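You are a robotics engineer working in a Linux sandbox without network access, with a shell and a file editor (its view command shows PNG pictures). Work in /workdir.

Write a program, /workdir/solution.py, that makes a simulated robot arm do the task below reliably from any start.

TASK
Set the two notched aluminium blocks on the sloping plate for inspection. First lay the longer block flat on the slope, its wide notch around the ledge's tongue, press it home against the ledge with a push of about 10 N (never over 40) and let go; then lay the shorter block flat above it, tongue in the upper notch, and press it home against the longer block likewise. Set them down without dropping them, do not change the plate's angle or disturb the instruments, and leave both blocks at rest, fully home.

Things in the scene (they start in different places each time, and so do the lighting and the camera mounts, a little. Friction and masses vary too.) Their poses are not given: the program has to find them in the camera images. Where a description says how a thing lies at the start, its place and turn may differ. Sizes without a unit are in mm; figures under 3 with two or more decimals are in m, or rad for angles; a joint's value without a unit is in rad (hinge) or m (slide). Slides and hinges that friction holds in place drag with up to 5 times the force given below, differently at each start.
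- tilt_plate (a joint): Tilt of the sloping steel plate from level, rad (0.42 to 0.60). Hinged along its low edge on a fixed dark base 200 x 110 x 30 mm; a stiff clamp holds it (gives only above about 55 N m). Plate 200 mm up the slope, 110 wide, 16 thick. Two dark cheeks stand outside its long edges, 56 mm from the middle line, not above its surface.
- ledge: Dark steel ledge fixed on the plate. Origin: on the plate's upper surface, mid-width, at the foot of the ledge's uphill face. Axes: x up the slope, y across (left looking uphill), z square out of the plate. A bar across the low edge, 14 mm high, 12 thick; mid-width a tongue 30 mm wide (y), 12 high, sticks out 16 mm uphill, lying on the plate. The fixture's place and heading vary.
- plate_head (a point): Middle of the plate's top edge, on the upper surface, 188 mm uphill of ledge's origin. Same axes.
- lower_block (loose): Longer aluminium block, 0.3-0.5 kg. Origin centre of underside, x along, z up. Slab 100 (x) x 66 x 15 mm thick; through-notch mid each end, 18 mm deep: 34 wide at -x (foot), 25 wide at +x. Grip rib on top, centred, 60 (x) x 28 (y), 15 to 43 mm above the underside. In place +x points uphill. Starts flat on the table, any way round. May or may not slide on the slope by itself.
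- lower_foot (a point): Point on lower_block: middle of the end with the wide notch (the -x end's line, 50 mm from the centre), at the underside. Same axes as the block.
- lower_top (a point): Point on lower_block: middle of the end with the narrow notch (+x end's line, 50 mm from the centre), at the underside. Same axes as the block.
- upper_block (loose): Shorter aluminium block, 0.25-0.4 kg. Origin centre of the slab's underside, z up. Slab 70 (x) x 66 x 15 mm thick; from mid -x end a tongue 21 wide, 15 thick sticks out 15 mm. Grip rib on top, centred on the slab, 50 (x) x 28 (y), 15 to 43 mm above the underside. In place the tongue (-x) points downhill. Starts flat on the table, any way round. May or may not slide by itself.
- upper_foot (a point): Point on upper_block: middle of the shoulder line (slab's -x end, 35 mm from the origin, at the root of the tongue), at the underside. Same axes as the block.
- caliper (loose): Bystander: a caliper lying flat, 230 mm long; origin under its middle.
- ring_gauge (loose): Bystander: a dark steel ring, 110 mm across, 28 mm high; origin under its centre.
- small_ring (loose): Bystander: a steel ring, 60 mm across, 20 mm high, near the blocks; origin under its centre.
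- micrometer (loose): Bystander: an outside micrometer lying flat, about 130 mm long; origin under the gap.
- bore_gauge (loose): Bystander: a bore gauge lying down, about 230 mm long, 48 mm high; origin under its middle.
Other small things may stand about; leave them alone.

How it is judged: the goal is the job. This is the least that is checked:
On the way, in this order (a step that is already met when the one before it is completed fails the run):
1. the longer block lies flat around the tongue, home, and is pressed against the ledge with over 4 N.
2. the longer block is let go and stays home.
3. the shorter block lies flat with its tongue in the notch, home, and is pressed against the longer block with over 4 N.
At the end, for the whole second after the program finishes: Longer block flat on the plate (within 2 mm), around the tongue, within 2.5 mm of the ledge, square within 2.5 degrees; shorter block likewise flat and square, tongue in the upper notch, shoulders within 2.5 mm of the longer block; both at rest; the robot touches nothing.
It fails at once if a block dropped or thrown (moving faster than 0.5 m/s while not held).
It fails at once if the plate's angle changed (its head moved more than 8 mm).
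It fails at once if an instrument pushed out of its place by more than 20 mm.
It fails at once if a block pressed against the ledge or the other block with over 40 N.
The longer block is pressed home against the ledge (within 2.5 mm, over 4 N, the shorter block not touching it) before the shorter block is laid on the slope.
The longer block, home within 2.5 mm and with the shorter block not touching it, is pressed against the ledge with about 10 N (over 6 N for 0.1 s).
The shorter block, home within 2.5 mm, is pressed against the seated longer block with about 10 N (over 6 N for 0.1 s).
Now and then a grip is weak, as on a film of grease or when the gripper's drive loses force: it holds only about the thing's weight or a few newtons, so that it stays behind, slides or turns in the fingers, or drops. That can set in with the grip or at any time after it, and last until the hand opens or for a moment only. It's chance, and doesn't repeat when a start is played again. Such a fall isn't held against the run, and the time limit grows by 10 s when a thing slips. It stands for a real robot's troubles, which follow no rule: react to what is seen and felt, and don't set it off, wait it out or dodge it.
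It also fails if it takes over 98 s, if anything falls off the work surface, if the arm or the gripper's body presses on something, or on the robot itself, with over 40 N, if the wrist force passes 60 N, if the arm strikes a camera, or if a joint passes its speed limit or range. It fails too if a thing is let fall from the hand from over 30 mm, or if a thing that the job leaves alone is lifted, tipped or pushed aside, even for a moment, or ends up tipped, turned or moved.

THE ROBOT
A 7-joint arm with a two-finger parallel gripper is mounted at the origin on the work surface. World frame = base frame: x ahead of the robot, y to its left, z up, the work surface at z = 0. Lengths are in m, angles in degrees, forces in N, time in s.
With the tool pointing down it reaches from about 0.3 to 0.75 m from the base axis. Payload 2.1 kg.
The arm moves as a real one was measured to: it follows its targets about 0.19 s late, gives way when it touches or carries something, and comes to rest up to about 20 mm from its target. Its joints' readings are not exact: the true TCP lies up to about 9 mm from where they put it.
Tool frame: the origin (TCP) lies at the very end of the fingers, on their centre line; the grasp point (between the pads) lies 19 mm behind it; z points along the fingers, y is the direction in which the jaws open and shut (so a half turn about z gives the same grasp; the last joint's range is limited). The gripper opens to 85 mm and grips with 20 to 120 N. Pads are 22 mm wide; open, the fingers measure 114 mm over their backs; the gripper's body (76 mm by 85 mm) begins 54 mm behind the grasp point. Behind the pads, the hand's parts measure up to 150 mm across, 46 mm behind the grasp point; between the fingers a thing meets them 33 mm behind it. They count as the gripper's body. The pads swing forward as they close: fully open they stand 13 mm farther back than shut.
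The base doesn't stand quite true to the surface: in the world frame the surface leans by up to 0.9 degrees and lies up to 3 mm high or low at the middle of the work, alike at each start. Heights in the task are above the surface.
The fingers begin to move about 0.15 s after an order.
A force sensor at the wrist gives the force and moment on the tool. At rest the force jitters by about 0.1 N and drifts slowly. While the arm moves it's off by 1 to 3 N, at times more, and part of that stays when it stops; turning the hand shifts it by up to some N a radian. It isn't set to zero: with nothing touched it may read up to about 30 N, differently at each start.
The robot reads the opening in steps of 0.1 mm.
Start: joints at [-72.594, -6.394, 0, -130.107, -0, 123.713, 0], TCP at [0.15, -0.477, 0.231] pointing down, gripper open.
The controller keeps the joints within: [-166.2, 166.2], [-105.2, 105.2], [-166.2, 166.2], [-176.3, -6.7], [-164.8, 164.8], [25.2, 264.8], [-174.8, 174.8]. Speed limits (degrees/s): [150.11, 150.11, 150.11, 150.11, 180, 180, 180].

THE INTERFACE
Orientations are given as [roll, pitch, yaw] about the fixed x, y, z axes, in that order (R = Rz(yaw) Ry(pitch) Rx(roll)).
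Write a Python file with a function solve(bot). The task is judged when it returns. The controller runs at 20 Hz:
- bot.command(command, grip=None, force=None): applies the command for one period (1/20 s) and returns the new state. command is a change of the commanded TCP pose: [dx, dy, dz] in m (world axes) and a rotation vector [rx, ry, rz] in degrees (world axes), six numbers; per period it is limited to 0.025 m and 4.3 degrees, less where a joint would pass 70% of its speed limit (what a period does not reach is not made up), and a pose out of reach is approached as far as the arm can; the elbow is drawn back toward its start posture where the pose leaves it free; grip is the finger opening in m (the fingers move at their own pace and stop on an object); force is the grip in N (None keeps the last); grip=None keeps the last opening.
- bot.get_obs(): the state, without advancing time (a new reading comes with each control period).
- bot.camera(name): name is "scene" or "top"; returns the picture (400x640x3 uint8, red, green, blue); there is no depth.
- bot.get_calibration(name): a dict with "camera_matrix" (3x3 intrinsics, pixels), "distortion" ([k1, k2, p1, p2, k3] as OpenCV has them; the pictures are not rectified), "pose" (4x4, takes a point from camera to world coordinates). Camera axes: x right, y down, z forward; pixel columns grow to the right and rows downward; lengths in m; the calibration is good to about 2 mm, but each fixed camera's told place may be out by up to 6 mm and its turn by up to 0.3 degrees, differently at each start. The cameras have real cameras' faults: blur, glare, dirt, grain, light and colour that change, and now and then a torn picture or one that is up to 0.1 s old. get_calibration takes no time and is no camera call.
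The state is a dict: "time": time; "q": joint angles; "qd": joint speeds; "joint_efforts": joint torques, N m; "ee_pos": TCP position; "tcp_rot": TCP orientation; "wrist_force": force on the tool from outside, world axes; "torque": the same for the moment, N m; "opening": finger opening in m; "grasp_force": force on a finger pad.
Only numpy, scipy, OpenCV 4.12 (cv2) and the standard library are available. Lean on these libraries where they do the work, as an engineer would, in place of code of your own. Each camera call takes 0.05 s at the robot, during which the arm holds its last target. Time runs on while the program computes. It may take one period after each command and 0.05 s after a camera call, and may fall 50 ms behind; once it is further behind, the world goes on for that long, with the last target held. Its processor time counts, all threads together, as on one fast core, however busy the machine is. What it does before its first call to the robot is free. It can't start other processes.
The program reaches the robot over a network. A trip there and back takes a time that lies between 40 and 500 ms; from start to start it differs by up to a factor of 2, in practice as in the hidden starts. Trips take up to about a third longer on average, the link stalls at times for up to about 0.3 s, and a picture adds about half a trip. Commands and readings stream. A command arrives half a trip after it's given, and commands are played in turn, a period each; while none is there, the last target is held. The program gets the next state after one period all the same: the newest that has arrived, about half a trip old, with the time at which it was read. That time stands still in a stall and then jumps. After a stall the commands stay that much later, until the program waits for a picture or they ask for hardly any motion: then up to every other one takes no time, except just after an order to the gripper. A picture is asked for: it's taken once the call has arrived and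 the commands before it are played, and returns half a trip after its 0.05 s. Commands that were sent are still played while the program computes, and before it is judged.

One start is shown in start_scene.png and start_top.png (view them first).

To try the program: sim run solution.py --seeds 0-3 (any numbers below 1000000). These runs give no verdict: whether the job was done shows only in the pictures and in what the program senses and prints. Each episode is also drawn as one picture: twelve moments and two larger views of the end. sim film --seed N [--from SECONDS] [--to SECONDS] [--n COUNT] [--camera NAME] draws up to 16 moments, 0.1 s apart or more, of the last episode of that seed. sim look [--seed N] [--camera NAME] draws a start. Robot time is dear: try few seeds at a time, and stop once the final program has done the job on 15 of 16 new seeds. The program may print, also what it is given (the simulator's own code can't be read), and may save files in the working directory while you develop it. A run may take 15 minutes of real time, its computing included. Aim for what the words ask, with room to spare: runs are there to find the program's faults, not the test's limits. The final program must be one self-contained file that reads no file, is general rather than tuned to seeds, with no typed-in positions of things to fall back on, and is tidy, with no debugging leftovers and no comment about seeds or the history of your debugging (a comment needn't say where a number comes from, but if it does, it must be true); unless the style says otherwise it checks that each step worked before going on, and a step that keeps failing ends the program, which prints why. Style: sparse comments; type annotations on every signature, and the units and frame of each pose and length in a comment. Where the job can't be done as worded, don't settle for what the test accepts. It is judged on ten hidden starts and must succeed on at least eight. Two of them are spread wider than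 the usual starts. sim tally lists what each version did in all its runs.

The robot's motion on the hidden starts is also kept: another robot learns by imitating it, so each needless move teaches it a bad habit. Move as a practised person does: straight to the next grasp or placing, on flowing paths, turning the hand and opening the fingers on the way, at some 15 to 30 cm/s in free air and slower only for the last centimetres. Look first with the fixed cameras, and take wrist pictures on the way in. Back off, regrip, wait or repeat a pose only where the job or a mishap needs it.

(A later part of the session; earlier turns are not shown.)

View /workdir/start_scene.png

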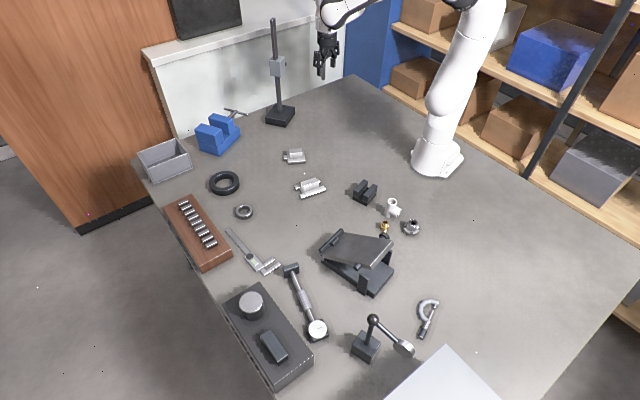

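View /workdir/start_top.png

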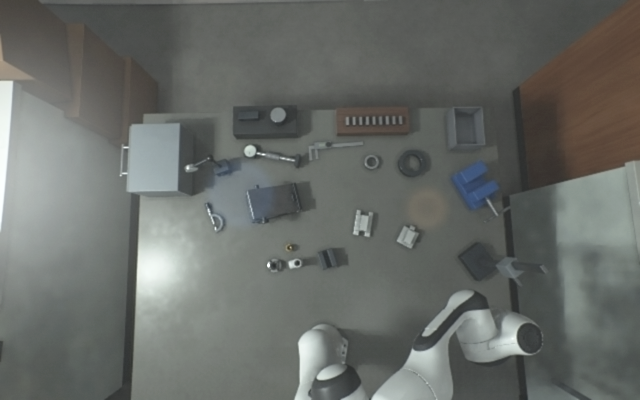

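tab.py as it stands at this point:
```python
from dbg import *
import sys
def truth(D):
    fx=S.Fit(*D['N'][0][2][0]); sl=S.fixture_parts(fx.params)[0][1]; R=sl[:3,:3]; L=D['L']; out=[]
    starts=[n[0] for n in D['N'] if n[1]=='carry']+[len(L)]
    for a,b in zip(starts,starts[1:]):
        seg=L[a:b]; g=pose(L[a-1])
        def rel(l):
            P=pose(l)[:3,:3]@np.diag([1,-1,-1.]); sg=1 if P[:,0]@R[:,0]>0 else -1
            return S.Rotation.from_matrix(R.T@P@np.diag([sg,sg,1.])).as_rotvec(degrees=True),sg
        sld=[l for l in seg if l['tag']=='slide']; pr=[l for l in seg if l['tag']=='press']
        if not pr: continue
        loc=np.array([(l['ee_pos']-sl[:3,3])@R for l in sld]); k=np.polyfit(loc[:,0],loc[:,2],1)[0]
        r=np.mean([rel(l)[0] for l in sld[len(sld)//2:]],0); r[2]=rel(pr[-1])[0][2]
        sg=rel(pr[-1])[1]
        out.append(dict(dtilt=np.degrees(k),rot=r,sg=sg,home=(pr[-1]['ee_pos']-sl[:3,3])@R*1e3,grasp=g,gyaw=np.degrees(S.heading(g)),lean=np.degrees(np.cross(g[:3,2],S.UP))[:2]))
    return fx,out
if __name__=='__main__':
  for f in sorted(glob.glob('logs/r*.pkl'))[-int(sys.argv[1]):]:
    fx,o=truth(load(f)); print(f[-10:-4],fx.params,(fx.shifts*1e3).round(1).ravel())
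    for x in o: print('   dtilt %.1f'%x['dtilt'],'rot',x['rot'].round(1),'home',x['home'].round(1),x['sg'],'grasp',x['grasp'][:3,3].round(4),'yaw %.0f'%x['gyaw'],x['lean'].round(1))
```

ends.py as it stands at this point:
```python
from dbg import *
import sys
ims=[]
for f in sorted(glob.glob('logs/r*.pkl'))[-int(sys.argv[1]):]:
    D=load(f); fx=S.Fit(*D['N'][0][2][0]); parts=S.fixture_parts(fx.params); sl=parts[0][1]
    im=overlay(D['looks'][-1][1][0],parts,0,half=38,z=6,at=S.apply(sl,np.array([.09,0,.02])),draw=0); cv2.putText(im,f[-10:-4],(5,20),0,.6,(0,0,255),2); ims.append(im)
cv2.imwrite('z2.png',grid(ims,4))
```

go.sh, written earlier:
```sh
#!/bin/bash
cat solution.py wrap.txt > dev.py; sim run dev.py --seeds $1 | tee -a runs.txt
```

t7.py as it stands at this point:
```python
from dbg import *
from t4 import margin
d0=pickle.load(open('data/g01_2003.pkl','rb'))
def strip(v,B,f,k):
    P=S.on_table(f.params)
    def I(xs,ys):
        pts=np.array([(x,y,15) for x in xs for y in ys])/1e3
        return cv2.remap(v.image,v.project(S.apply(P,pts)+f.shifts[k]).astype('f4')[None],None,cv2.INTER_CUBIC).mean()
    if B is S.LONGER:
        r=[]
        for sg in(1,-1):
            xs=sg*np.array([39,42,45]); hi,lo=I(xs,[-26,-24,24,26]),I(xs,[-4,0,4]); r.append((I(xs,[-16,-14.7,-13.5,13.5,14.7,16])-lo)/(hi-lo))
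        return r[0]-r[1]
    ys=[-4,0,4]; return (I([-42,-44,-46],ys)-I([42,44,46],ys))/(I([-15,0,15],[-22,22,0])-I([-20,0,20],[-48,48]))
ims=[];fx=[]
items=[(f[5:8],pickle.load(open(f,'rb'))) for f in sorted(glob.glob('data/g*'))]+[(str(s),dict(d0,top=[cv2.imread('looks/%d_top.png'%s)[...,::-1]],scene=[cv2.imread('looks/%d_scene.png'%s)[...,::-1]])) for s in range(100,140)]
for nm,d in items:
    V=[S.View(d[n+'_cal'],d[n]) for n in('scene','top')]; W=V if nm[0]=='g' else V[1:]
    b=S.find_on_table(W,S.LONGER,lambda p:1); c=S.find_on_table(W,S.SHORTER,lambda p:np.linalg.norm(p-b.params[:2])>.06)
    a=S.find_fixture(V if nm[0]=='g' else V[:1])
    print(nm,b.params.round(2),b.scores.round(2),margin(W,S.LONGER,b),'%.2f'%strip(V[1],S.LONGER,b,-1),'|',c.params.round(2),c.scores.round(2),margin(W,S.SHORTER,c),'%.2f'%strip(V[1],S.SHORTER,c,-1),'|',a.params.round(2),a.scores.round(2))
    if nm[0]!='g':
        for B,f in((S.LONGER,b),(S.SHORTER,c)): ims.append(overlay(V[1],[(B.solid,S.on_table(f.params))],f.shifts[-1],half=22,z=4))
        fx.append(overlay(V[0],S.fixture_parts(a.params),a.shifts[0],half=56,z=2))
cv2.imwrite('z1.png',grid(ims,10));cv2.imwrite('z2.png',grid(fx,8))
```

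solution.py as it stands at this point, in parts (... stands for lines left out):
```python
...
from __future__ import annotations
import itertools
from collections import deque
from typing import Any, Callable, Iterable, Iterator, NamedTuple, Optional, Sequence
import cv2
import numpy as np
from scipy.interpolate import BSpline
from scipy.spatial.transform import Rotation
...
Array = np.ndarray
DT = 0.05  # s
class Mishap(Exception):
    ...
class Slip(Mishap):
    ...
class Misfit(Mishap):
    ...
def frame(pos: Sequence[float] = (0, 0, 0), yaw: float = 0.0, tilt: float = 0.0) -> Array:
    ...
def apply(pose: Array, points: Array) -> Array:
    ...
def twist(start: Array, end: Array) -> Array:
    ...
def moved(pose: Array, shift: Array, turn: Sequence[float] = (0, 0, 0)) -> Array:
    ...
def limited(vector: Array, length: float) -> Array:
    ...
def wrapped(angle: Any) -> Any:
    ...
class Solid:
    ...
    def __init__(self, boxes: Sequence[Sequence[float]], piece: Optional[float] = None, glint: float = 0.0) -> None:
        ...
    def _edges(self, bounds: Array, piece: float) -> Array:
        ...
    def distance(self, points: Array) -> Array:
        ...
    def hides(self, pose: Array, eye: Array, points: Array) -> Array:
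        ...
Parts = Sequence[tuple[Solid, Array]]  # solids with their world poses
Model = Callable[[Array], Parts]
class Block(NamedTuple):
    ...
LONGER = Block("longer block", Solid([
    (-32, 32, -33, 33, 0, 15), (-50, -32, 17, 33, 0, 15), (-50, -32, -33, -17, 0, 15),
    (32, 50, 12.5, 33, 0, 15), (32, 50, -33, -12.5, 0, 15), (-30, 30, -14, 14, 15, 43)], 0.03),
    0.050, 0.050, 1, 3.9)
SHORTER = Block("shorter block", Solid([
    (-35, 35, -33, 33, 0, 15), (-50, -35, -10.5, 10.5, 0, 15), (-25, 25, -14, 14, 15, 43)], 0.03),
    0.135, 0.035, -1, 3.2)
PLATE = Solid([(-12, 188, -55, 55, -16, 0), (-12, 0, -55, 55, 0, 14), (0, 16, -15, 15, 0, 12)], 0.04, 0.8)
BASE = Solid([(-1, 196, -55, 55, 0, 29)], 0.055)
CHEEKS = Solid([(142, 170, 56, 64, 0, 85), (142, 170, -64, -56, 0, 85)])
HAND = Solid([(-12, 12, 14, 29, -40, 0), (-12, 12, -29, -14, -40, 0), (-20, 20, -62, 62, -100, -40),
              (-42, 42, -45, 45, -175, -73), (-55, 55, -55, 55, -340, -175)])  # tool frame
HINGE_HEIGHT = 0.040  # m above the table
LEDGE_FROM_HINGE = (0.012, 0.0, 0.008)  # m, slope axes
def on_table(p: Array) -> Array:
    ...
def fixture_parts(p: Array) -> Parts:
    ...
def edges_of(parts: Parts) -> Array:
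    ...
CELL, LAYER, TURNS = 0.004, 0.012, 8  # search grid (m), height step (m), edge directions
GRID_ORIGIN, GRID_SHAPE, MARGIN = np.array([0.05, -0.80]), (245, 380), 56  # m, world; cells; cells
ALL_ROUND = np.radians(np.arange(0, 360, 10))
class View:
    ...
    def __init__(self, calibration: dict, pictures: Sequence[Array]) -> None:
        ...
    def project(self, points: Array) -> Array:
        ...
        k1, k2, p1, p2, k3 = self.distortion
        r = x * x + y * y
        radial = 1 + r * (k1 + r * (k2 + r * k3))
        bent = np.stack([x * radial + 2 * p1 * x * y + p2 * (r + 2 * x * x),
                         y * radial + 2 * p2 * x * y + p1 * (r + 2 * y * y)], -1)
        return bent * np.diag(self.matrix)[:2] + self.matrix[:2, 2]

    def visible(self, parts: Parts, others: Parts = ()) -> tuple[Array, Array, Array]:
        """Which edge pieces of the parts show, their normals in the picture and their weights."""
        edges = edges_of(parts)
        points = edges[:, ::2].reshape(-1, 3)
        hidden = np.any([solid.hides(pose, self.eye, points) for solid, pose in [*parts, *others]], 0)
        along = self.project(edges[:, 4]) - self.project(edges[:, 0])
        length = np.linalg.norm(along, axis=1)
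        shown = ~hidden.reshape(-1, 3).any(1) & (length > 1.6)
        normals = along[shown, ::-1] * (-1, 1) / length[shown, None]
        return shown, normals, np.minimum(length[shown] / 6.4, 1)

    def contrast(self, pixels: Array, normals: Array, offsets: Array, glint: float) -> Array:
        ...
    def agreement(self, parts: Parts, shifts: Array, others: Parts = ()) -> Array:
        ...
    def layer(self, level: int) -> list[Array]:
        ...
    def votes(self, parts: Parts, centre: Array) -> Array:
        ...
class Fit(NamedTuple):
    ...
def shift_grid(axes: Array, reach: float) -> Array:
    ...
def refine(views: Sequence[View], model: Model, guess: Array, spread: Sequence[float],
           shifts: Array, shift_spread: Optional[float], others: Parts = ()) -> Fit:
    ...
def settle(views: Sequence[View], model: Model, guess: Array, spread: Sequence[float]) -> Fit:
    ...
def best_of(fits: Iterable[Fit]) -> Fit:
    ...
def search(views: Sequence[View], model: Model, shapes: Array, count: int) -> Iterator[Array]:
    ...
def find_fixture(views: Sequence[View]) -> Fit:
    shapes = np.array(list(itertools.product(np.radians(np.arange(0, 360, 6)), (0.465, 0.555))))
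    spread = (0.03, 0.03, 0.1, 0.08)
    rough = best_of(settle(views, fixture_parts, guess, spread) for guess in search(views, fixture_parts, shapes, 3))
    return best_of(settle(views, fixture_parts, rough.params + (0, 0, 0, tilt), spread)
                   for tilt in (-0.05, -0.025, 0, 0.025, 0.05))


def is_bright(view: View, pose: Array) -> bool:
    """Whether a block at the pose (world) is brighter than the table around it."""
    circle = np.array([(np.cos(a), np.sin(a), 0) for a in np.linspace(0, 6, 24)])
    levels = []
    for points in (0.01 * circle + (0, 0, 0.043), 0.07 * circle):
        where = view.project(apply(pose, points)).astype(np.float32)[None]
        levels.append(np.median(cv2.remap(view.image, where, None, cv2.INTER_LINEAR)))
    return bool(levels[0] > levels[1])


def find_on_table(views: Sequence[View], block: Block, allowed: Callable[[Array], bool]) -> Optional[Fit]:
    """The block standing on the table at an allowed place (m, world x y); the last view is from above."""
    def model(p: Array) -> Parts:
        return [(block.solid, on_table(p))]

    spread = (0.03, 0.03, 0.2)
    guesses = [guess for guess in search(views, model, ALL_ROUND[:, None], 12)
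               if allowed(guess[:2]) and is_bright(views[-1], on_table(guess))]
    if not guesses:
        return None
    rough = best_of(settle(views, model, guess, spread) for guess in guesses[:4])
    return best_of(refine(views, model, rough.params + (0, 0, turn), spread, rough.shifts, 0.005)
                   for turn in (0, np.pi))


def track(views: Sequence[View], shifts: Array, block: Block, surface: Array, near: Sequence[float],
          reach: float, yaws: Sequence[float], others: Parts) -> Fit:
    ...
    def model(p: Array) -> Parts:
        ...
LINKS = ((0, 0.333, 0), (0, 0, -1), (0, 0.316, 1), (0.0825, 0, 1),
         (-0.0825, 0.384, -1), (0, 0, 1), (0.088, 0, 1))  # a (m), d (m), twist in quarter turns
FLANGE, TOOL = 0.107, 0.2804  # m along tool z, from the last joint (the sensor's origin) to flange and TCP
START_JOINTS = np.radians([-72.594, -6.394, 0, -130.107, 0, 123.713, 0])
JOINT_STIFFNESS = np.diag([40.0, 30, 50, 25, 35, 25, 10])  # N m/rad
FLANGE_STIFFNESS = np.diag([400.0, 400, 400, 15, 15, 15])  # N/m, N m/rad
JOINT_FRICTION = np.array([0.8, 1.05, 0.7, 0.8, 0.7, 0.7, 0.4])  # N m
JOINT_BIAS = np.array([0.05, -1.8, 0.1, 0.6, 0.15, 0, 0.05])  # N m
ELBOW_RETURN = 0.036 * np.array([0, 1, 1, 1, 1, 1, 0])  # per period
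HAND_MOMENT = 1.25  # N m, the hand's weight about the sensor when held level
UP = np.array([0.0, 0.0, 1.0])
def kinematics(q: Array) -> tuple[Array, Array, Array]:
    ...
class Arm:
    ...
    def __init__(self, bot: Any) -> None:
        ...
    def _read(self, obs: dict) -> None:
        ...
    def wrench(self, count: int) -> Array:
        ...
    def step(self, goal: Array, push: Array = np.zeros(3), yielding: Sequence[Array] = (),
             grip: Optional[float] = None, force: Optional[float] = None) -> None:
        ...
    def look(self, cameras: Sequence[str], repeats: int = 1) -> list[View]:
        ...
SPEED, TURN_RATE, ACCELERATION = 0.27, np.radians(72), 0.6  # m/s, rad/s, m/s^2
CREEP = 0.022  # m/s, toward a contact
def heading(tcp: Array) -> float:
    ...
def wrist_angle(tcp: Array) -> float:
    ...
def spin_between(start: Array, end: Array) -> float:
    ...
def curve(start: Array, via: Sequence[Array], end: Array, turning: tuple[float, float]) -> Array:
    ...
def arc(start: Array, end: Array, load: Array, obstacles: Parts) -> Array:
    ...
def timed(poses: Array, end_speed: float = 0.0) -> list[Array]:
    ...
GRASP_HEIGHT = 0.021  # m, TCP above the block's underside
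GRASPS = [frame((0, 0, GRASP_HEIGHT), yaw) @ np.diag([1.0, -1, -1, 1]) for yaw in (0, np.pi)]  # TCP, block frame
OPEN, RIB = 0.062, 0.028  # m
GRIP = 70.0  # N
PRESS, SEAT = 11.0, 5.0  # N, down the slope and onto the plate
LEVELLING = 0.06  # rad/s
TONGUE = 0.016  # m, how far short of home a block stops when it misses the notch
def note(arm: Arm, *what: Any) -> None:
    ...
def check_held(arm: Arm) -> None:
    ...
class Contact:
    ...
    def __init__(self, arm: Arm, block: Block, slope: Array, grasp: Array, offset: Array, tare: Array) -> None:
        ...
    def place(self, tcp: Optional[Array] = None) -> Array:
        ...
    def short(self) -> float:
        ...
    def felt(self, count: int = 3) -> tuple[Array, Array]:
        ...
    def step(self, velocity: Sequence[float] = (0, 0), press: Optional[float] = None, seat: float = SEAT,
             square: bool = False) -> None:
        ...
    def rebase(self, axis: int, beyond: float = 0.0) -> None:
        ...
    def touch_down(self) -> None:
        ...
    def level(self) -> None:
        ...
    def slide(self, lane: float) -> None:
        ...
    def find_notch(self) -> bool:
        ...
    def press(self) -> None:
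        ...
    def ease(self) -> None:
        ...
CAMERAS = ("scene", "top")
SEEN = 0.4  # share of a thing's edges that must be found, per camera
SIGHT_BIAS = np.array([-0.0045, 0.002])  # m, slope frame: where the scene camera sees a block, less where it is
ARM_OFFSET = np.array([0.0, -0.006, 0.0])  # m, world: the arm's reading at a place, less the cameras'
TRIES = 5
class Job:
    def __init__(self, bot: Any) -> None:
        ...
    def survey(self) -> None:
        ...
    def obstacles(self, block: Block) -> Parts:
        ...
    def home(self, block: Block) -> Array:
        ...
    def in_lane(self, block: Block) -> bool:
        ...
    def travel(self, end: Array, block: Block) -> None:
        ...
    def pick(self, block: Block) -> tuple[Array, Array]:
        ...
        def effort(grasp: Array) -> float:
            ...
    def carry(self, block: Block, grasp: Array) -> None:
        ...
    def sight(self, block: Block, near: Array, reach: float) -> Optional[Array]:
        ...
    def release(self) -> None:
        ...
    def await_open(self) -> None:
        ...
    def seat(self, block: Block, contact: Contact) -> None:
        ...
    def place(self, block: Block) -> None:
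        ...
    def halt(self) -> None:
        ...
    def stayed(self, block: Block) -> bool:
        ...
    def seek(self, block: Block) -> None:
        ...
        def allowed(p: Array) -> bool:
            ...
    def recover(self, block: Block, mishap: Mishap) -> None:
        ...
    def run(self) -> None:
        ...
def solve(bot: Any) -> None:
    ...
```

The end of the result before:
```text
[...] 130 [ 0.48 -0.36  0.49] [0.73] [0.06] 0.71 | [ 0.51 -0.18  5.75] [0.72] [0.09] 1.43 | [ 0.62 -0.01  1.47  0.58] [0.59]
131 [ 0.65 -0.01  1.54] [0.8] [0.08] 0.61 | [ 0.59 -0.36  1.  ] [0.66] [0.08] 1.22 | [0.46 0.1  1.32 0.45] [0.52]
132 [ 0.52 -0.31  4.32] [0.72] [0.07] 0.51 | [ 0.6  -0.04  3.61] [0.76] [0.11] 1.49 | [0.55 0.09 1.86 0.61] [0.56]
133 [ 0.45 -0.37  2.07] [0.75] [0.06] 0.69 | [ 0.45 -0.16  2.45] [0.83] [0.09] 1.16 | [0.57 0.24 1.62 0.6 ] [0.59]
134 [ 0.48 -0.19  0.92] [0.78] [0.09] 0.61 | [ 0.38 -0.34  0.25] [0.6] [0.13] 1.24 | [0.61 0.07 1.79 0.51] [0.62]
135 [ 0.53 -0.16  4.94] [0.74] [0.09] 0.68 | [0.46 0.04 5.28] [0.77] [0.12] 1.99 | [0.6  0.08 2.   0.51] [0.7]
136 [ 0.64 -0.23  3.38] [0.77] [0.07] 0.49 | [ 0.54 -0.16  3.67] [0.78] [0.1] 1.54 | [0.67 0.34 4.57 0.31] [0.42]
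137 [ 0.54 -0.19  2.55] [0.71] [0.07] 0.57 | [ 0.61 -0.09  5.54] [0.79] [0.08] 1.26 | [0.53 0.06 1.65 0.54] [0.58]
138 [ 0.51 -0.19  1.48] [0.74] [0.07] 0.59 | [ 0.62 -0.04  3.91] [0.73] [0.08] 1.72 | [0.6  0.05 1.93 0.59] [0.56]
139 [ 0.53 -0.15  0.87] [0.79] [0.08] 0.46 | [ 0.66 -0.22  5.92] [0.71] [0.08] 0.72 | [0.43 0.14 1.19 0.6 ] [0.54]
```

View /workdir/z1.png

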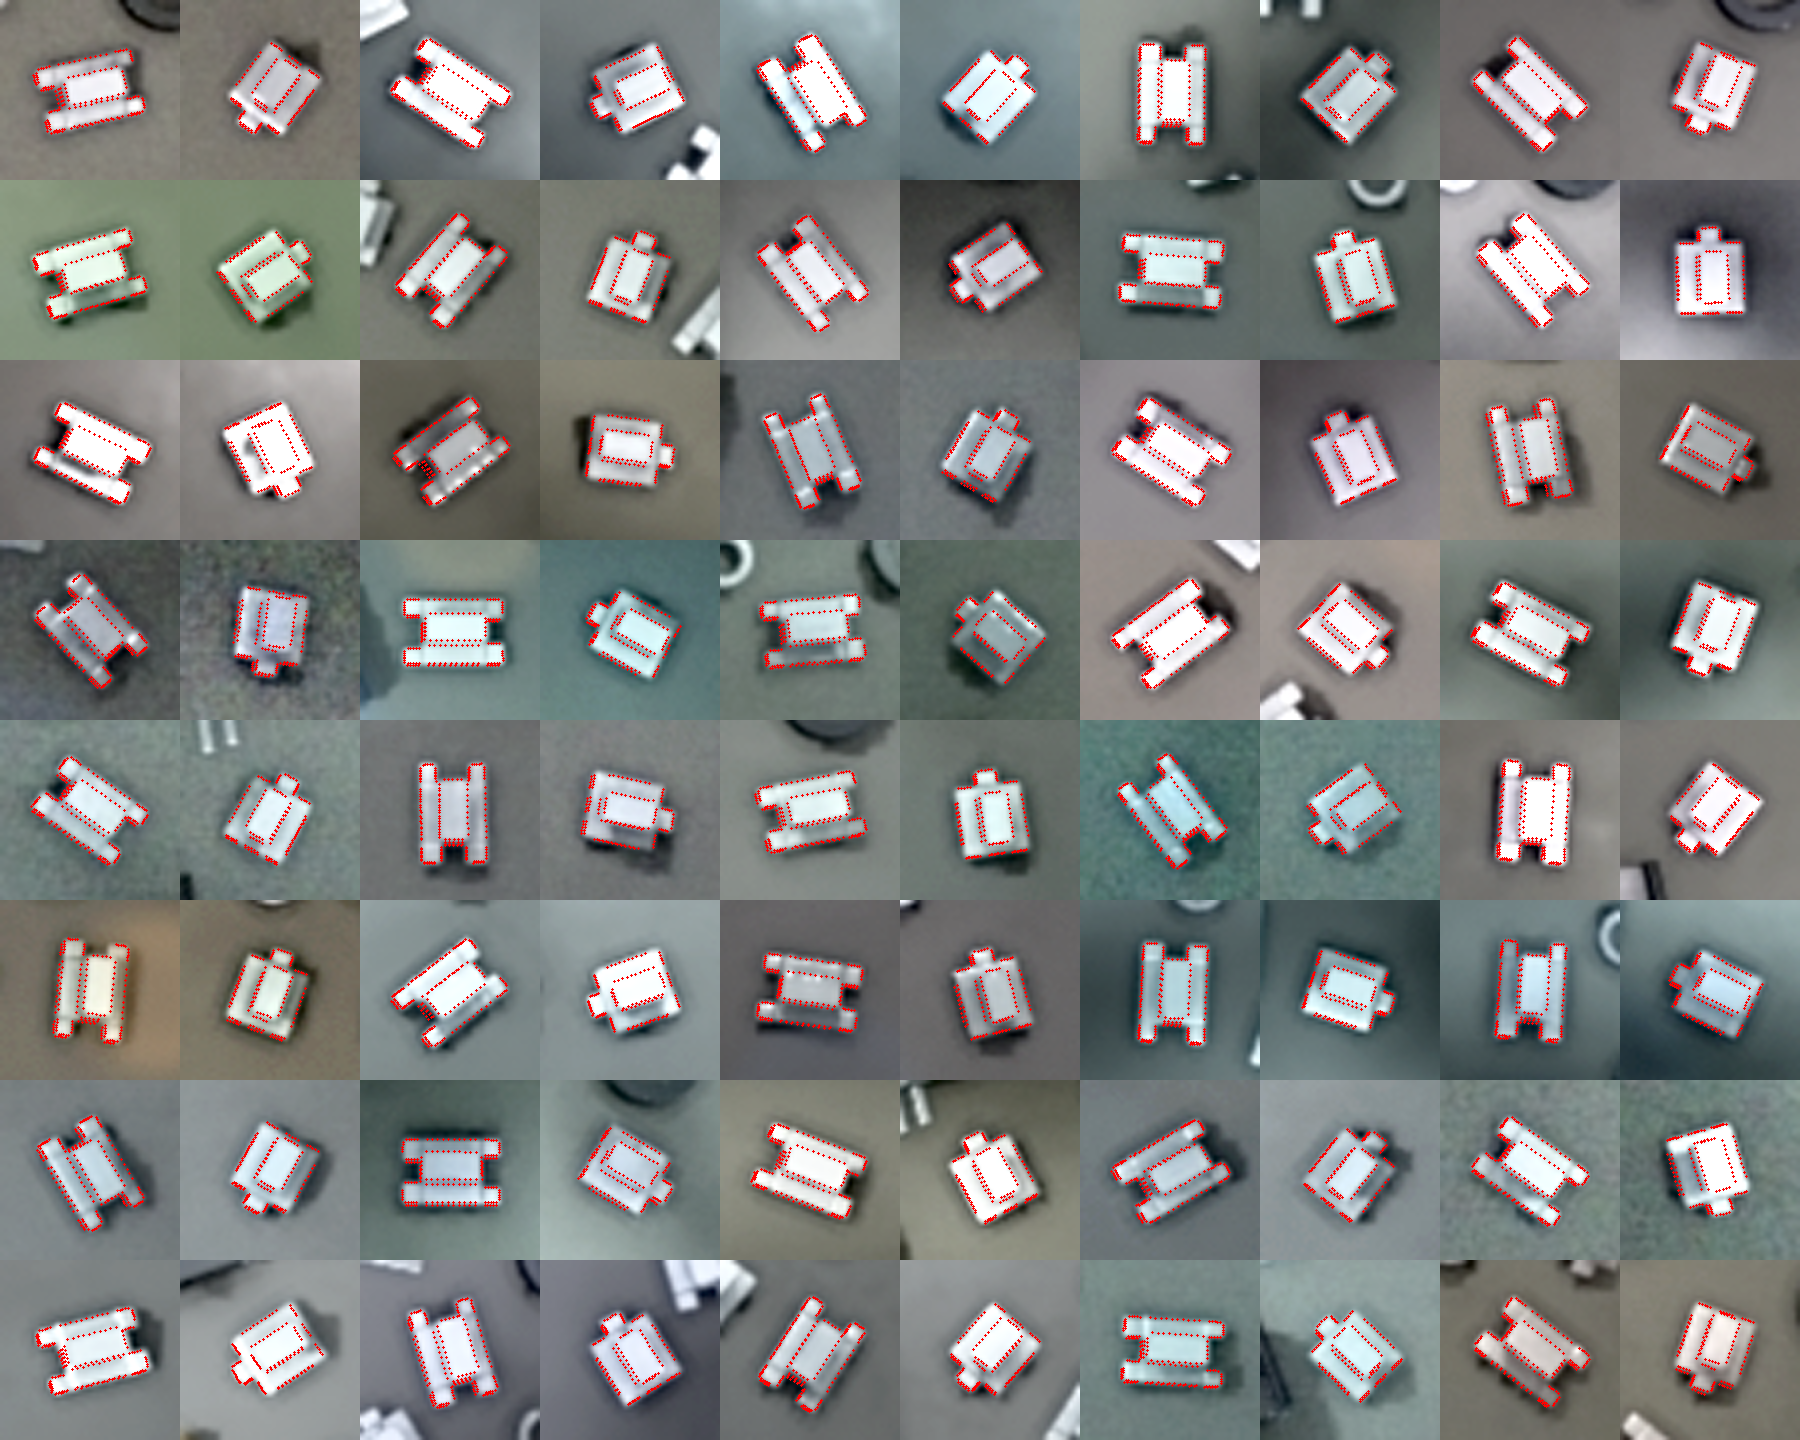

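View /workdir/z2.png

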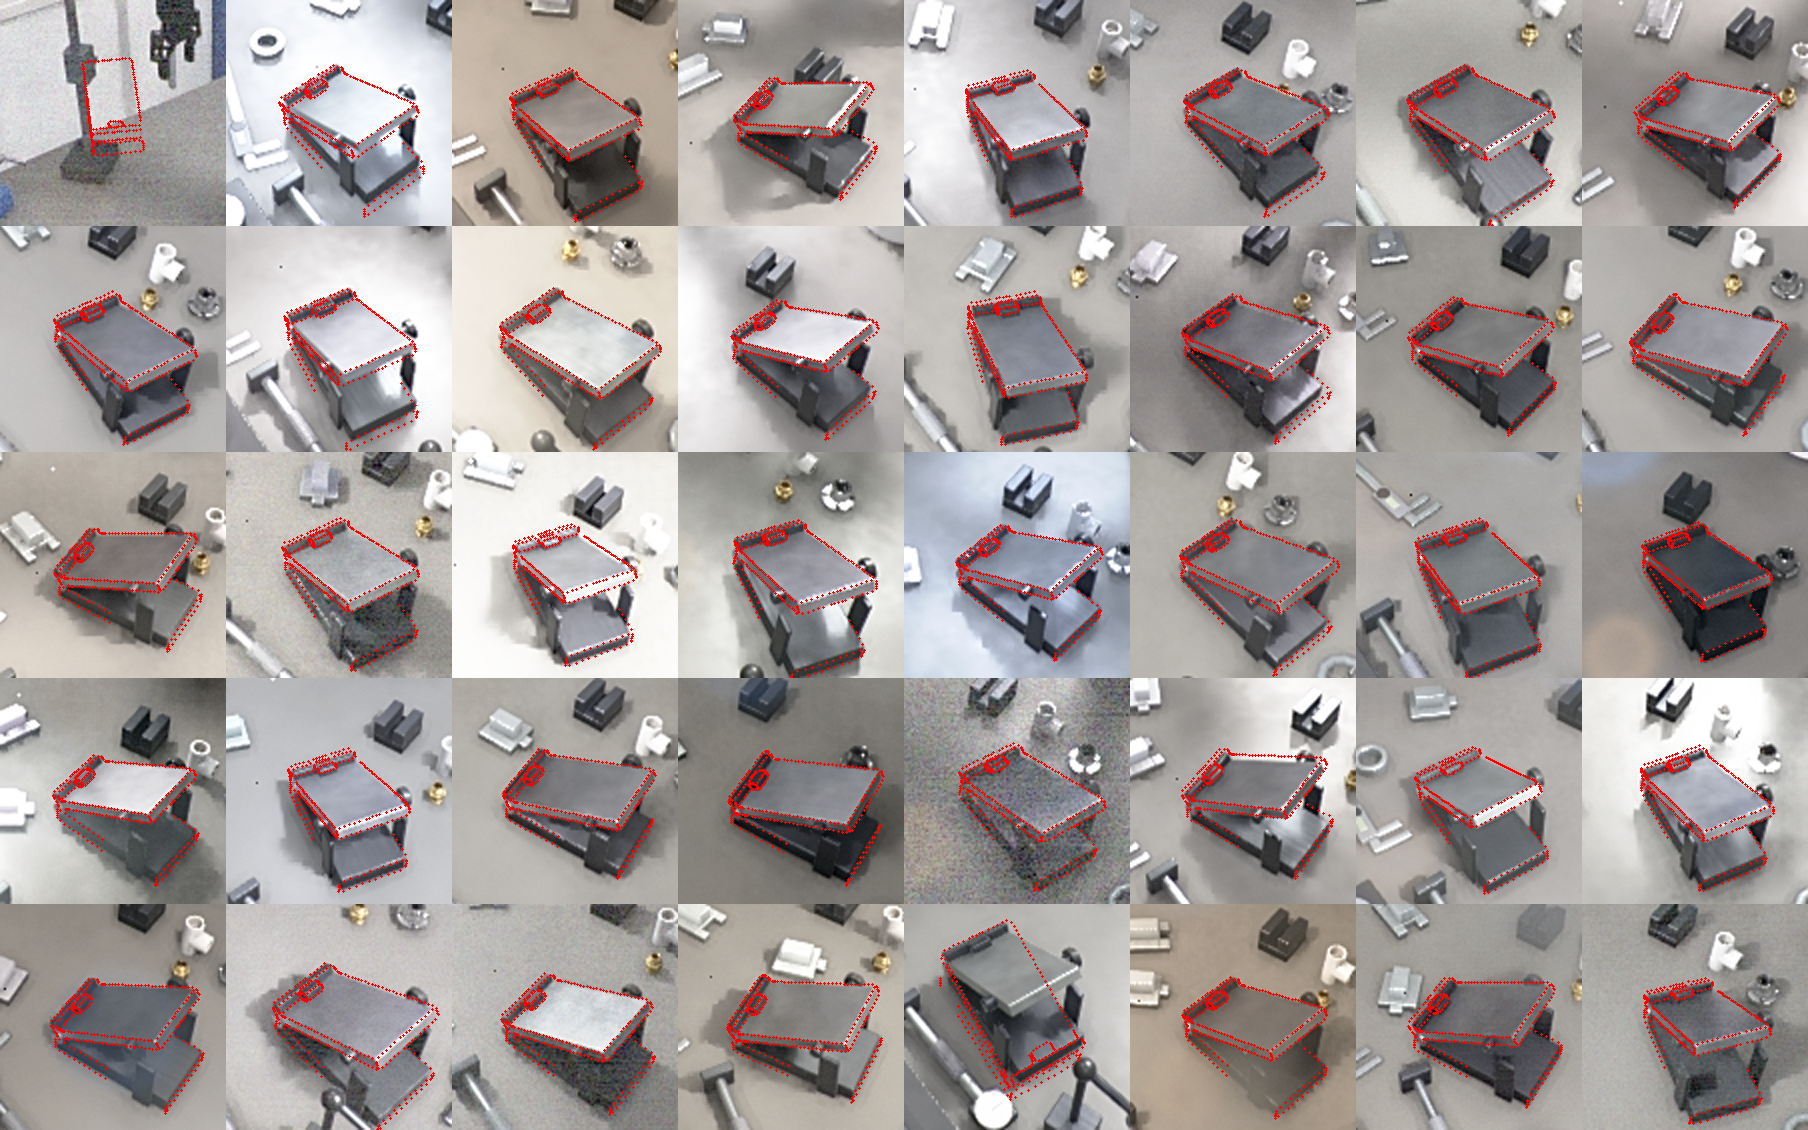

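```bash
cd /workdir; python3 - <<'E'
s=open('solution.py').read()
def rep(a,b):
    global s
    assert s.count(a)==1,a
    s=s.replace(a,b)
def between(a,b,new):
    global s
    i=s.index(a); j=s.index(b,i) if b else len(s)
    s=s[:i]+new+s[j:]
rep("(0.465, 0.555))))","(0.45, 0.51, 0.57))))")
rep("fixture_parts, shapes, 3))","fixture_parts, shapes, 6))")
between("def is_bright(","def find_on_table(",'''def is_bright(view: View, pose: Array) -> bool:
    """Whether a block at the pose (world) is brighter than the table around it."""
    circle = np.array([(np.cos(a), np.sin(a), 0) for a in np.linspace(0, 6, 24)])
    rib, table = (np.median(view.shades(apply(pose, p))) for p in (0.01 * circle + (0, 0, 0.043), 0.07 * circle))
    return bool(rib > table)


def right_way_round(view: View, block: Block, pose: Array) -> bool:
    """Whether there is more bright metal where the block at the pose (world) has it than where it would, reversed."""
    xs, ys = np.array([0.039, 0.042, 0.045]), np.arange(-0.032, 0.0321, 0.001)
    ends = np.array(list(itertools.product(np.r_[xs, -xs], ys, [0.0149])))
    turned = ends * (-1, -1, 1)
    telling = (block.solid.distance(ends) == 0) & (block.solid.distance(turned) > 0)
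    return bool(view.shades(apply(pose, ends[telling])).mean() > view.shades(apply(pose, turned[telling])).mean())


''')
rep('''    return best_of(refine(views, model, rough.params + (0, 0, turn), spread, rough.shifts, 0.005)
                   for turn in (0, np.pi))
''','''    turn = 0 if right_way_round(views[-1], block, moved(on_table(rough.params), rough.shifts[-1])) else np.pi
    return refine(views, model, rough.params + (0, 0, turn), spread, rough.shifts, 0.005)
''')
rep("    def visible(self",'''    def shades(self, points: Array) -> Array:
        """Brightness at points (m, world)."""
        return cv2.remap(self.image, self.project(points).astype(np.float32)[None], None, cv2.INTER_CUBIC)[0].mean(1)

    def visible(self''')
open('solution.py','w').write(s)
t=open('t7.py').read()
t=t[:t.index("    a=S.find_fixture")]+'''    def gen(B,f):
        xs, ys = np.array([0.039, 0.042, 0.045]), np.arange(-0.032, 0.0321, 0.001)
        ends = np.array(list(S.itertools.product(np.r_[xs, -xs], ys, [0.0149]))); tu=ends*(-1,-1,1); k=(B.solid.distance(ends)==0)&(B.solid.distance(tu)>0)
        P=S.moved(S.on_table(f.params),f.shifts[-1]); return V[1].shades(S.apply(P,ends[k])).mean()-V[1].shades(S.apply(P,tu[k])).mean()
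    ims.append([gen(S.LONGER,b),strip(V[1],S.LONGER,b,-1),gen(S.SHORTER,c),strip(V[1],S.SHORTER,c,-1)])
print(np.sort(ims,0)[[0,1,2,3,25,-1]])
'''
open('t8.py','w').write(t)
E
OMP_NUM_THREADS=1 python3 t8.py; ./go.sh 4-7 | sed 's/array//g'; python3 tab.py 4; python3 ends.py 4
```

View /workdir/z2.png

```text
[[0.6689 0.3435 1.2609 0.638 ]
 [1.2042 0.4644 1.64   0.7147]
 [1.2213 0.4834 1.6671 0.7228]
 [1.2418 0.4942 1.7562 0.7249]
 [2.4883 0.6251 3.5238 1.3129]
 [5.1527 0.9307 6.5687 2.6371]]
seed 4: ran (35.02 s, 2.32 s of it while the program computed)
  peaks (forces smoothed over 0.04 s; joint_speed as a share of its limit): {'wrist_N': 12.41, 'joint_speed': 0.54}
  printed:
    3.2 fit (([0.4809, 0.2088, 1.2347, 0.5392]), ([0.68, 0.73])) (([ 0.5411, -0.0215,  0.6042]), ([0.57, 0.75])) (([ 0.4881, -0.2037,  4.2053]), ([0.78, 0.76])) 7
    12.6 seen (([ 0.0811,  0.0064, -0.0067]), ([0.67])) [ 0.0821 -0.0009  0.0001]
    15.0 press [ 0.0487  0.0003 -0.0005]
    17.6 seen (([0.045 , 0.0022, 0.0022]), ([0.61])) [ 0.0483  0.0003 -0.0005]
    27.3 seen (([ 0.1629,  0.0001, -0.006 ]), ([0.66])) [ 0.1683 -0.0021  0.0024]
    28.7 feel [ 0.1567  0.0012 -0.    ]
    28.9 feel2 0.014126031159752441
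    29.6 in [ 0.1523 -0.0024  0.0003]
    30.7 press [ 0.1425 -0.003   0.    ]
    32.1 seen (([ 0.129 ,  0.0008, -0.0013]), ([0.66])) [ 0.1419 -0.0024  0.0001]
    Both blocks are home.
    logs/r179921818882.pkl
seed 5: ran (31.36 s, 1.42 s of it while the program computed)
  peaks (forces smoothed over 0.04 s; joint_speed as a share of its limit): {'wrist_N': 12.05, 'joint_speed': 0.43}
  printed:
    2.1 fit (([ 0.4948, -0.0011,  1.395 ,  0.441 ]), ([0.72, 0.63])) (([ 0.5714, -0.1694,  4.3441]), ([0.73, 0.72])) (([ 0.6511, -0.2734,  0.8446]), ([0.7 , 0.64])) 7
    12.4 seen (([ 0.0717, -0.001 ,  0.0027]), ([0.68])) [ 0.0825 -0.0013  0.0006]
    14.7 press [0.0498 0.0009 0.0002]
    16.3 seen (([ 0.0441,  0.0032, -0.0001]), ([0.68])) [0.0493 0.0012 0.0002]
    24.5 seen (([0.1626, 0.0039, 0.0013]), ([0.53])) [0.1669 0.0006 0.0006]
    26.6 press [0.1329 0.0007 0.    ]
    28.5 seen (([0.1284, 0.0049, 0.0024]), ([0.58])) [0.1326 0.0008 0.0001]
    Both blocks are home.
    logs/r179921818903.pkl
seed 6: ran (33.79 s, 1.73 s of it while the program computed)
  peaks (forces smoothed over 0.04 s; joint_speed as a share of its limit): {'wrist_N': 10.51, 'joint_speed': 0.34}
  printed:
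    2.7 fit (([0.4807, 0.1452, 1.4715, 0.6149]), ([0.68, 0.55])) (([ 0.5601, -0.4   ,  3.9201]), ([0.55, 0.72])) (([0.6121, 0.0023, 2.8241]), ([0.67, 0.8 ])) 8
    13.0 seen (([ 0.0831, -0.0003,  0.0093]), ([0.74])) [ 0.0816 -0.0023 -0.0003]
    15.4 press [0.0484 0.0008 0.0004]
    16.9 seen (([0.0437, 0.0035, 0.0005]), ([0.73])) [0.0482 0.001  0.0004]
    25.8 seen (([ 0.1534, -0.0008, -0.0092]), ([0.56])) [ 0.1679 -0.0043 -0.0012]
    28.8 press [ 0.1336  0.0005 -0.0002]
    30.7 seen (([ 0.1281,  0.0031, -0.0048]), ([0.51])) [0.1331 0.0005 0.0001]
    Both blocks are home.
    logs/r179921818191.pkl
seed 7: ran (29.44 s, 2.0 s of it while the program computed)
  peaks (forces smoothed over 0.04 s; joint_speed as a share of its limit): {'wrist_N': 12.05, 'joint_speed': 0.36}
  printed:
    2.8 fit (([0.5932, 0.029 , 1.3477, 0.4882]), ([0.64, 0.54])) (([ 0.512 , -0.2011,  3.141 ]), ([0.69, 0.77])) (([ 0.5823, -0.0783,  1.2252]), ([0.77, 0.72])) 7
    10.8 seen (([ 0.0756,  0.0027, -0.0083]), ([0.61])) [ 0.0818 -0.0023  0.0027]
    13.0 press [0.0489 0.0002 0.0001]
    14.8 seen (([ 0.0435,  0.0022, -0.0139]), ([0.54])) [0.0479 0.0005 0.0003]
    22.1 seen (([ 0.1627,  0.0011, -0.0027]), ([0.56])) [ 0.1685 -0.001  -0.0014]
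    25.2 press [0.1347 0.0016 0.0001]
    26.6 seen (([ 0.1289,  0.0034, -0.0054]), ([0.59])) [0.1344 0.0016 0.0001]
    Both blocks are home.
    logs/r179921817720.pkl
seed 4 drawn, picture: /workdir/pics/film_20_4.png
seed 5 drawn, picture: /workdir/pics/film_20_5.png
seed 6 drawn, picture: /workdir/pics/film_20_6.png
seed 7 drawn, picture: /workdir/pics/film_20_7.png
4 run
817720 [0.5932 0.029  1.3477 0.4882] [-3.7  3.   1.3  3.7 -3.  -2.3]
   dtilt -0.1 rot [-0.8  0.5  0.7] home [44.6 -3.5 26.7] -1 grasp [ 0.5116 -0.2077  0.0208] yaw -0 [-0.1  0.1]
   dtilt -0.1 rot [-0.1  0.9  0.4] home [131.   -2.6  25.2] -1 grasp [ 0.5844 -0.0839  0.0227] yaw -110 [ 0.2 -0.3]
818191 [0.4807 0.1452 1.4715 0.6149] [ 3.8  1.3 -0.  -3.8 -1.3  0.7]
   dtilt -0.5 rot [-1.1  1.3 -0. ] home [37.9  0.9 24.5] -1 grasp [ 0.5589 -0.4041  0.0193] yaw 45 [0.  0.1]
   dtilt 0.3 rot [-0.6  1.   0.6] home [130.2   0.6  22.8] -1 grasp [ 0.6133 -0.0036  0.0216] yaw -18 [ 0.3 -0. ]
818882 [0.4809 0.2088 1.2347 0.5392] [-2.4 -2.2  1.8  2.4  2.2  0.4]
   dtilt 1.1 rot [-0.1  1.4  0.7] home [40.1 -6.7 23.8] -1 grasp [ 0.5389 -0.0289  0.0206] yaw -145 [-0.2  0.2]
   dtilt -0.4 rot [-1.1  0.7  0.8] home [132.6  -9.1  26.7] 1 grasp [ 0.4903 -0.2103  0.0219] yaw -119 [-0.1 -0.2]
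818903 [ 0.4948 -0.0011  1.395   0.441 ] [ 1.4 -1.9  1.9 -1.4  1.9 -1.7]
   dtilt -0.2 rot [-0.4 -1.6  0.5] home [49.4  2.  24.2] 1 grasp [ 0.5708 -0.1757  0.0207] yaw -111 [-0.1  0.2]
   dtilt 0.1 rot [-0.2  1.3  0.4] home [132.9   1.6  24.7] 1 grasp [ 0.6517 -0.2788  0.0207] yaw 48 [ 0.  -0.2]
```

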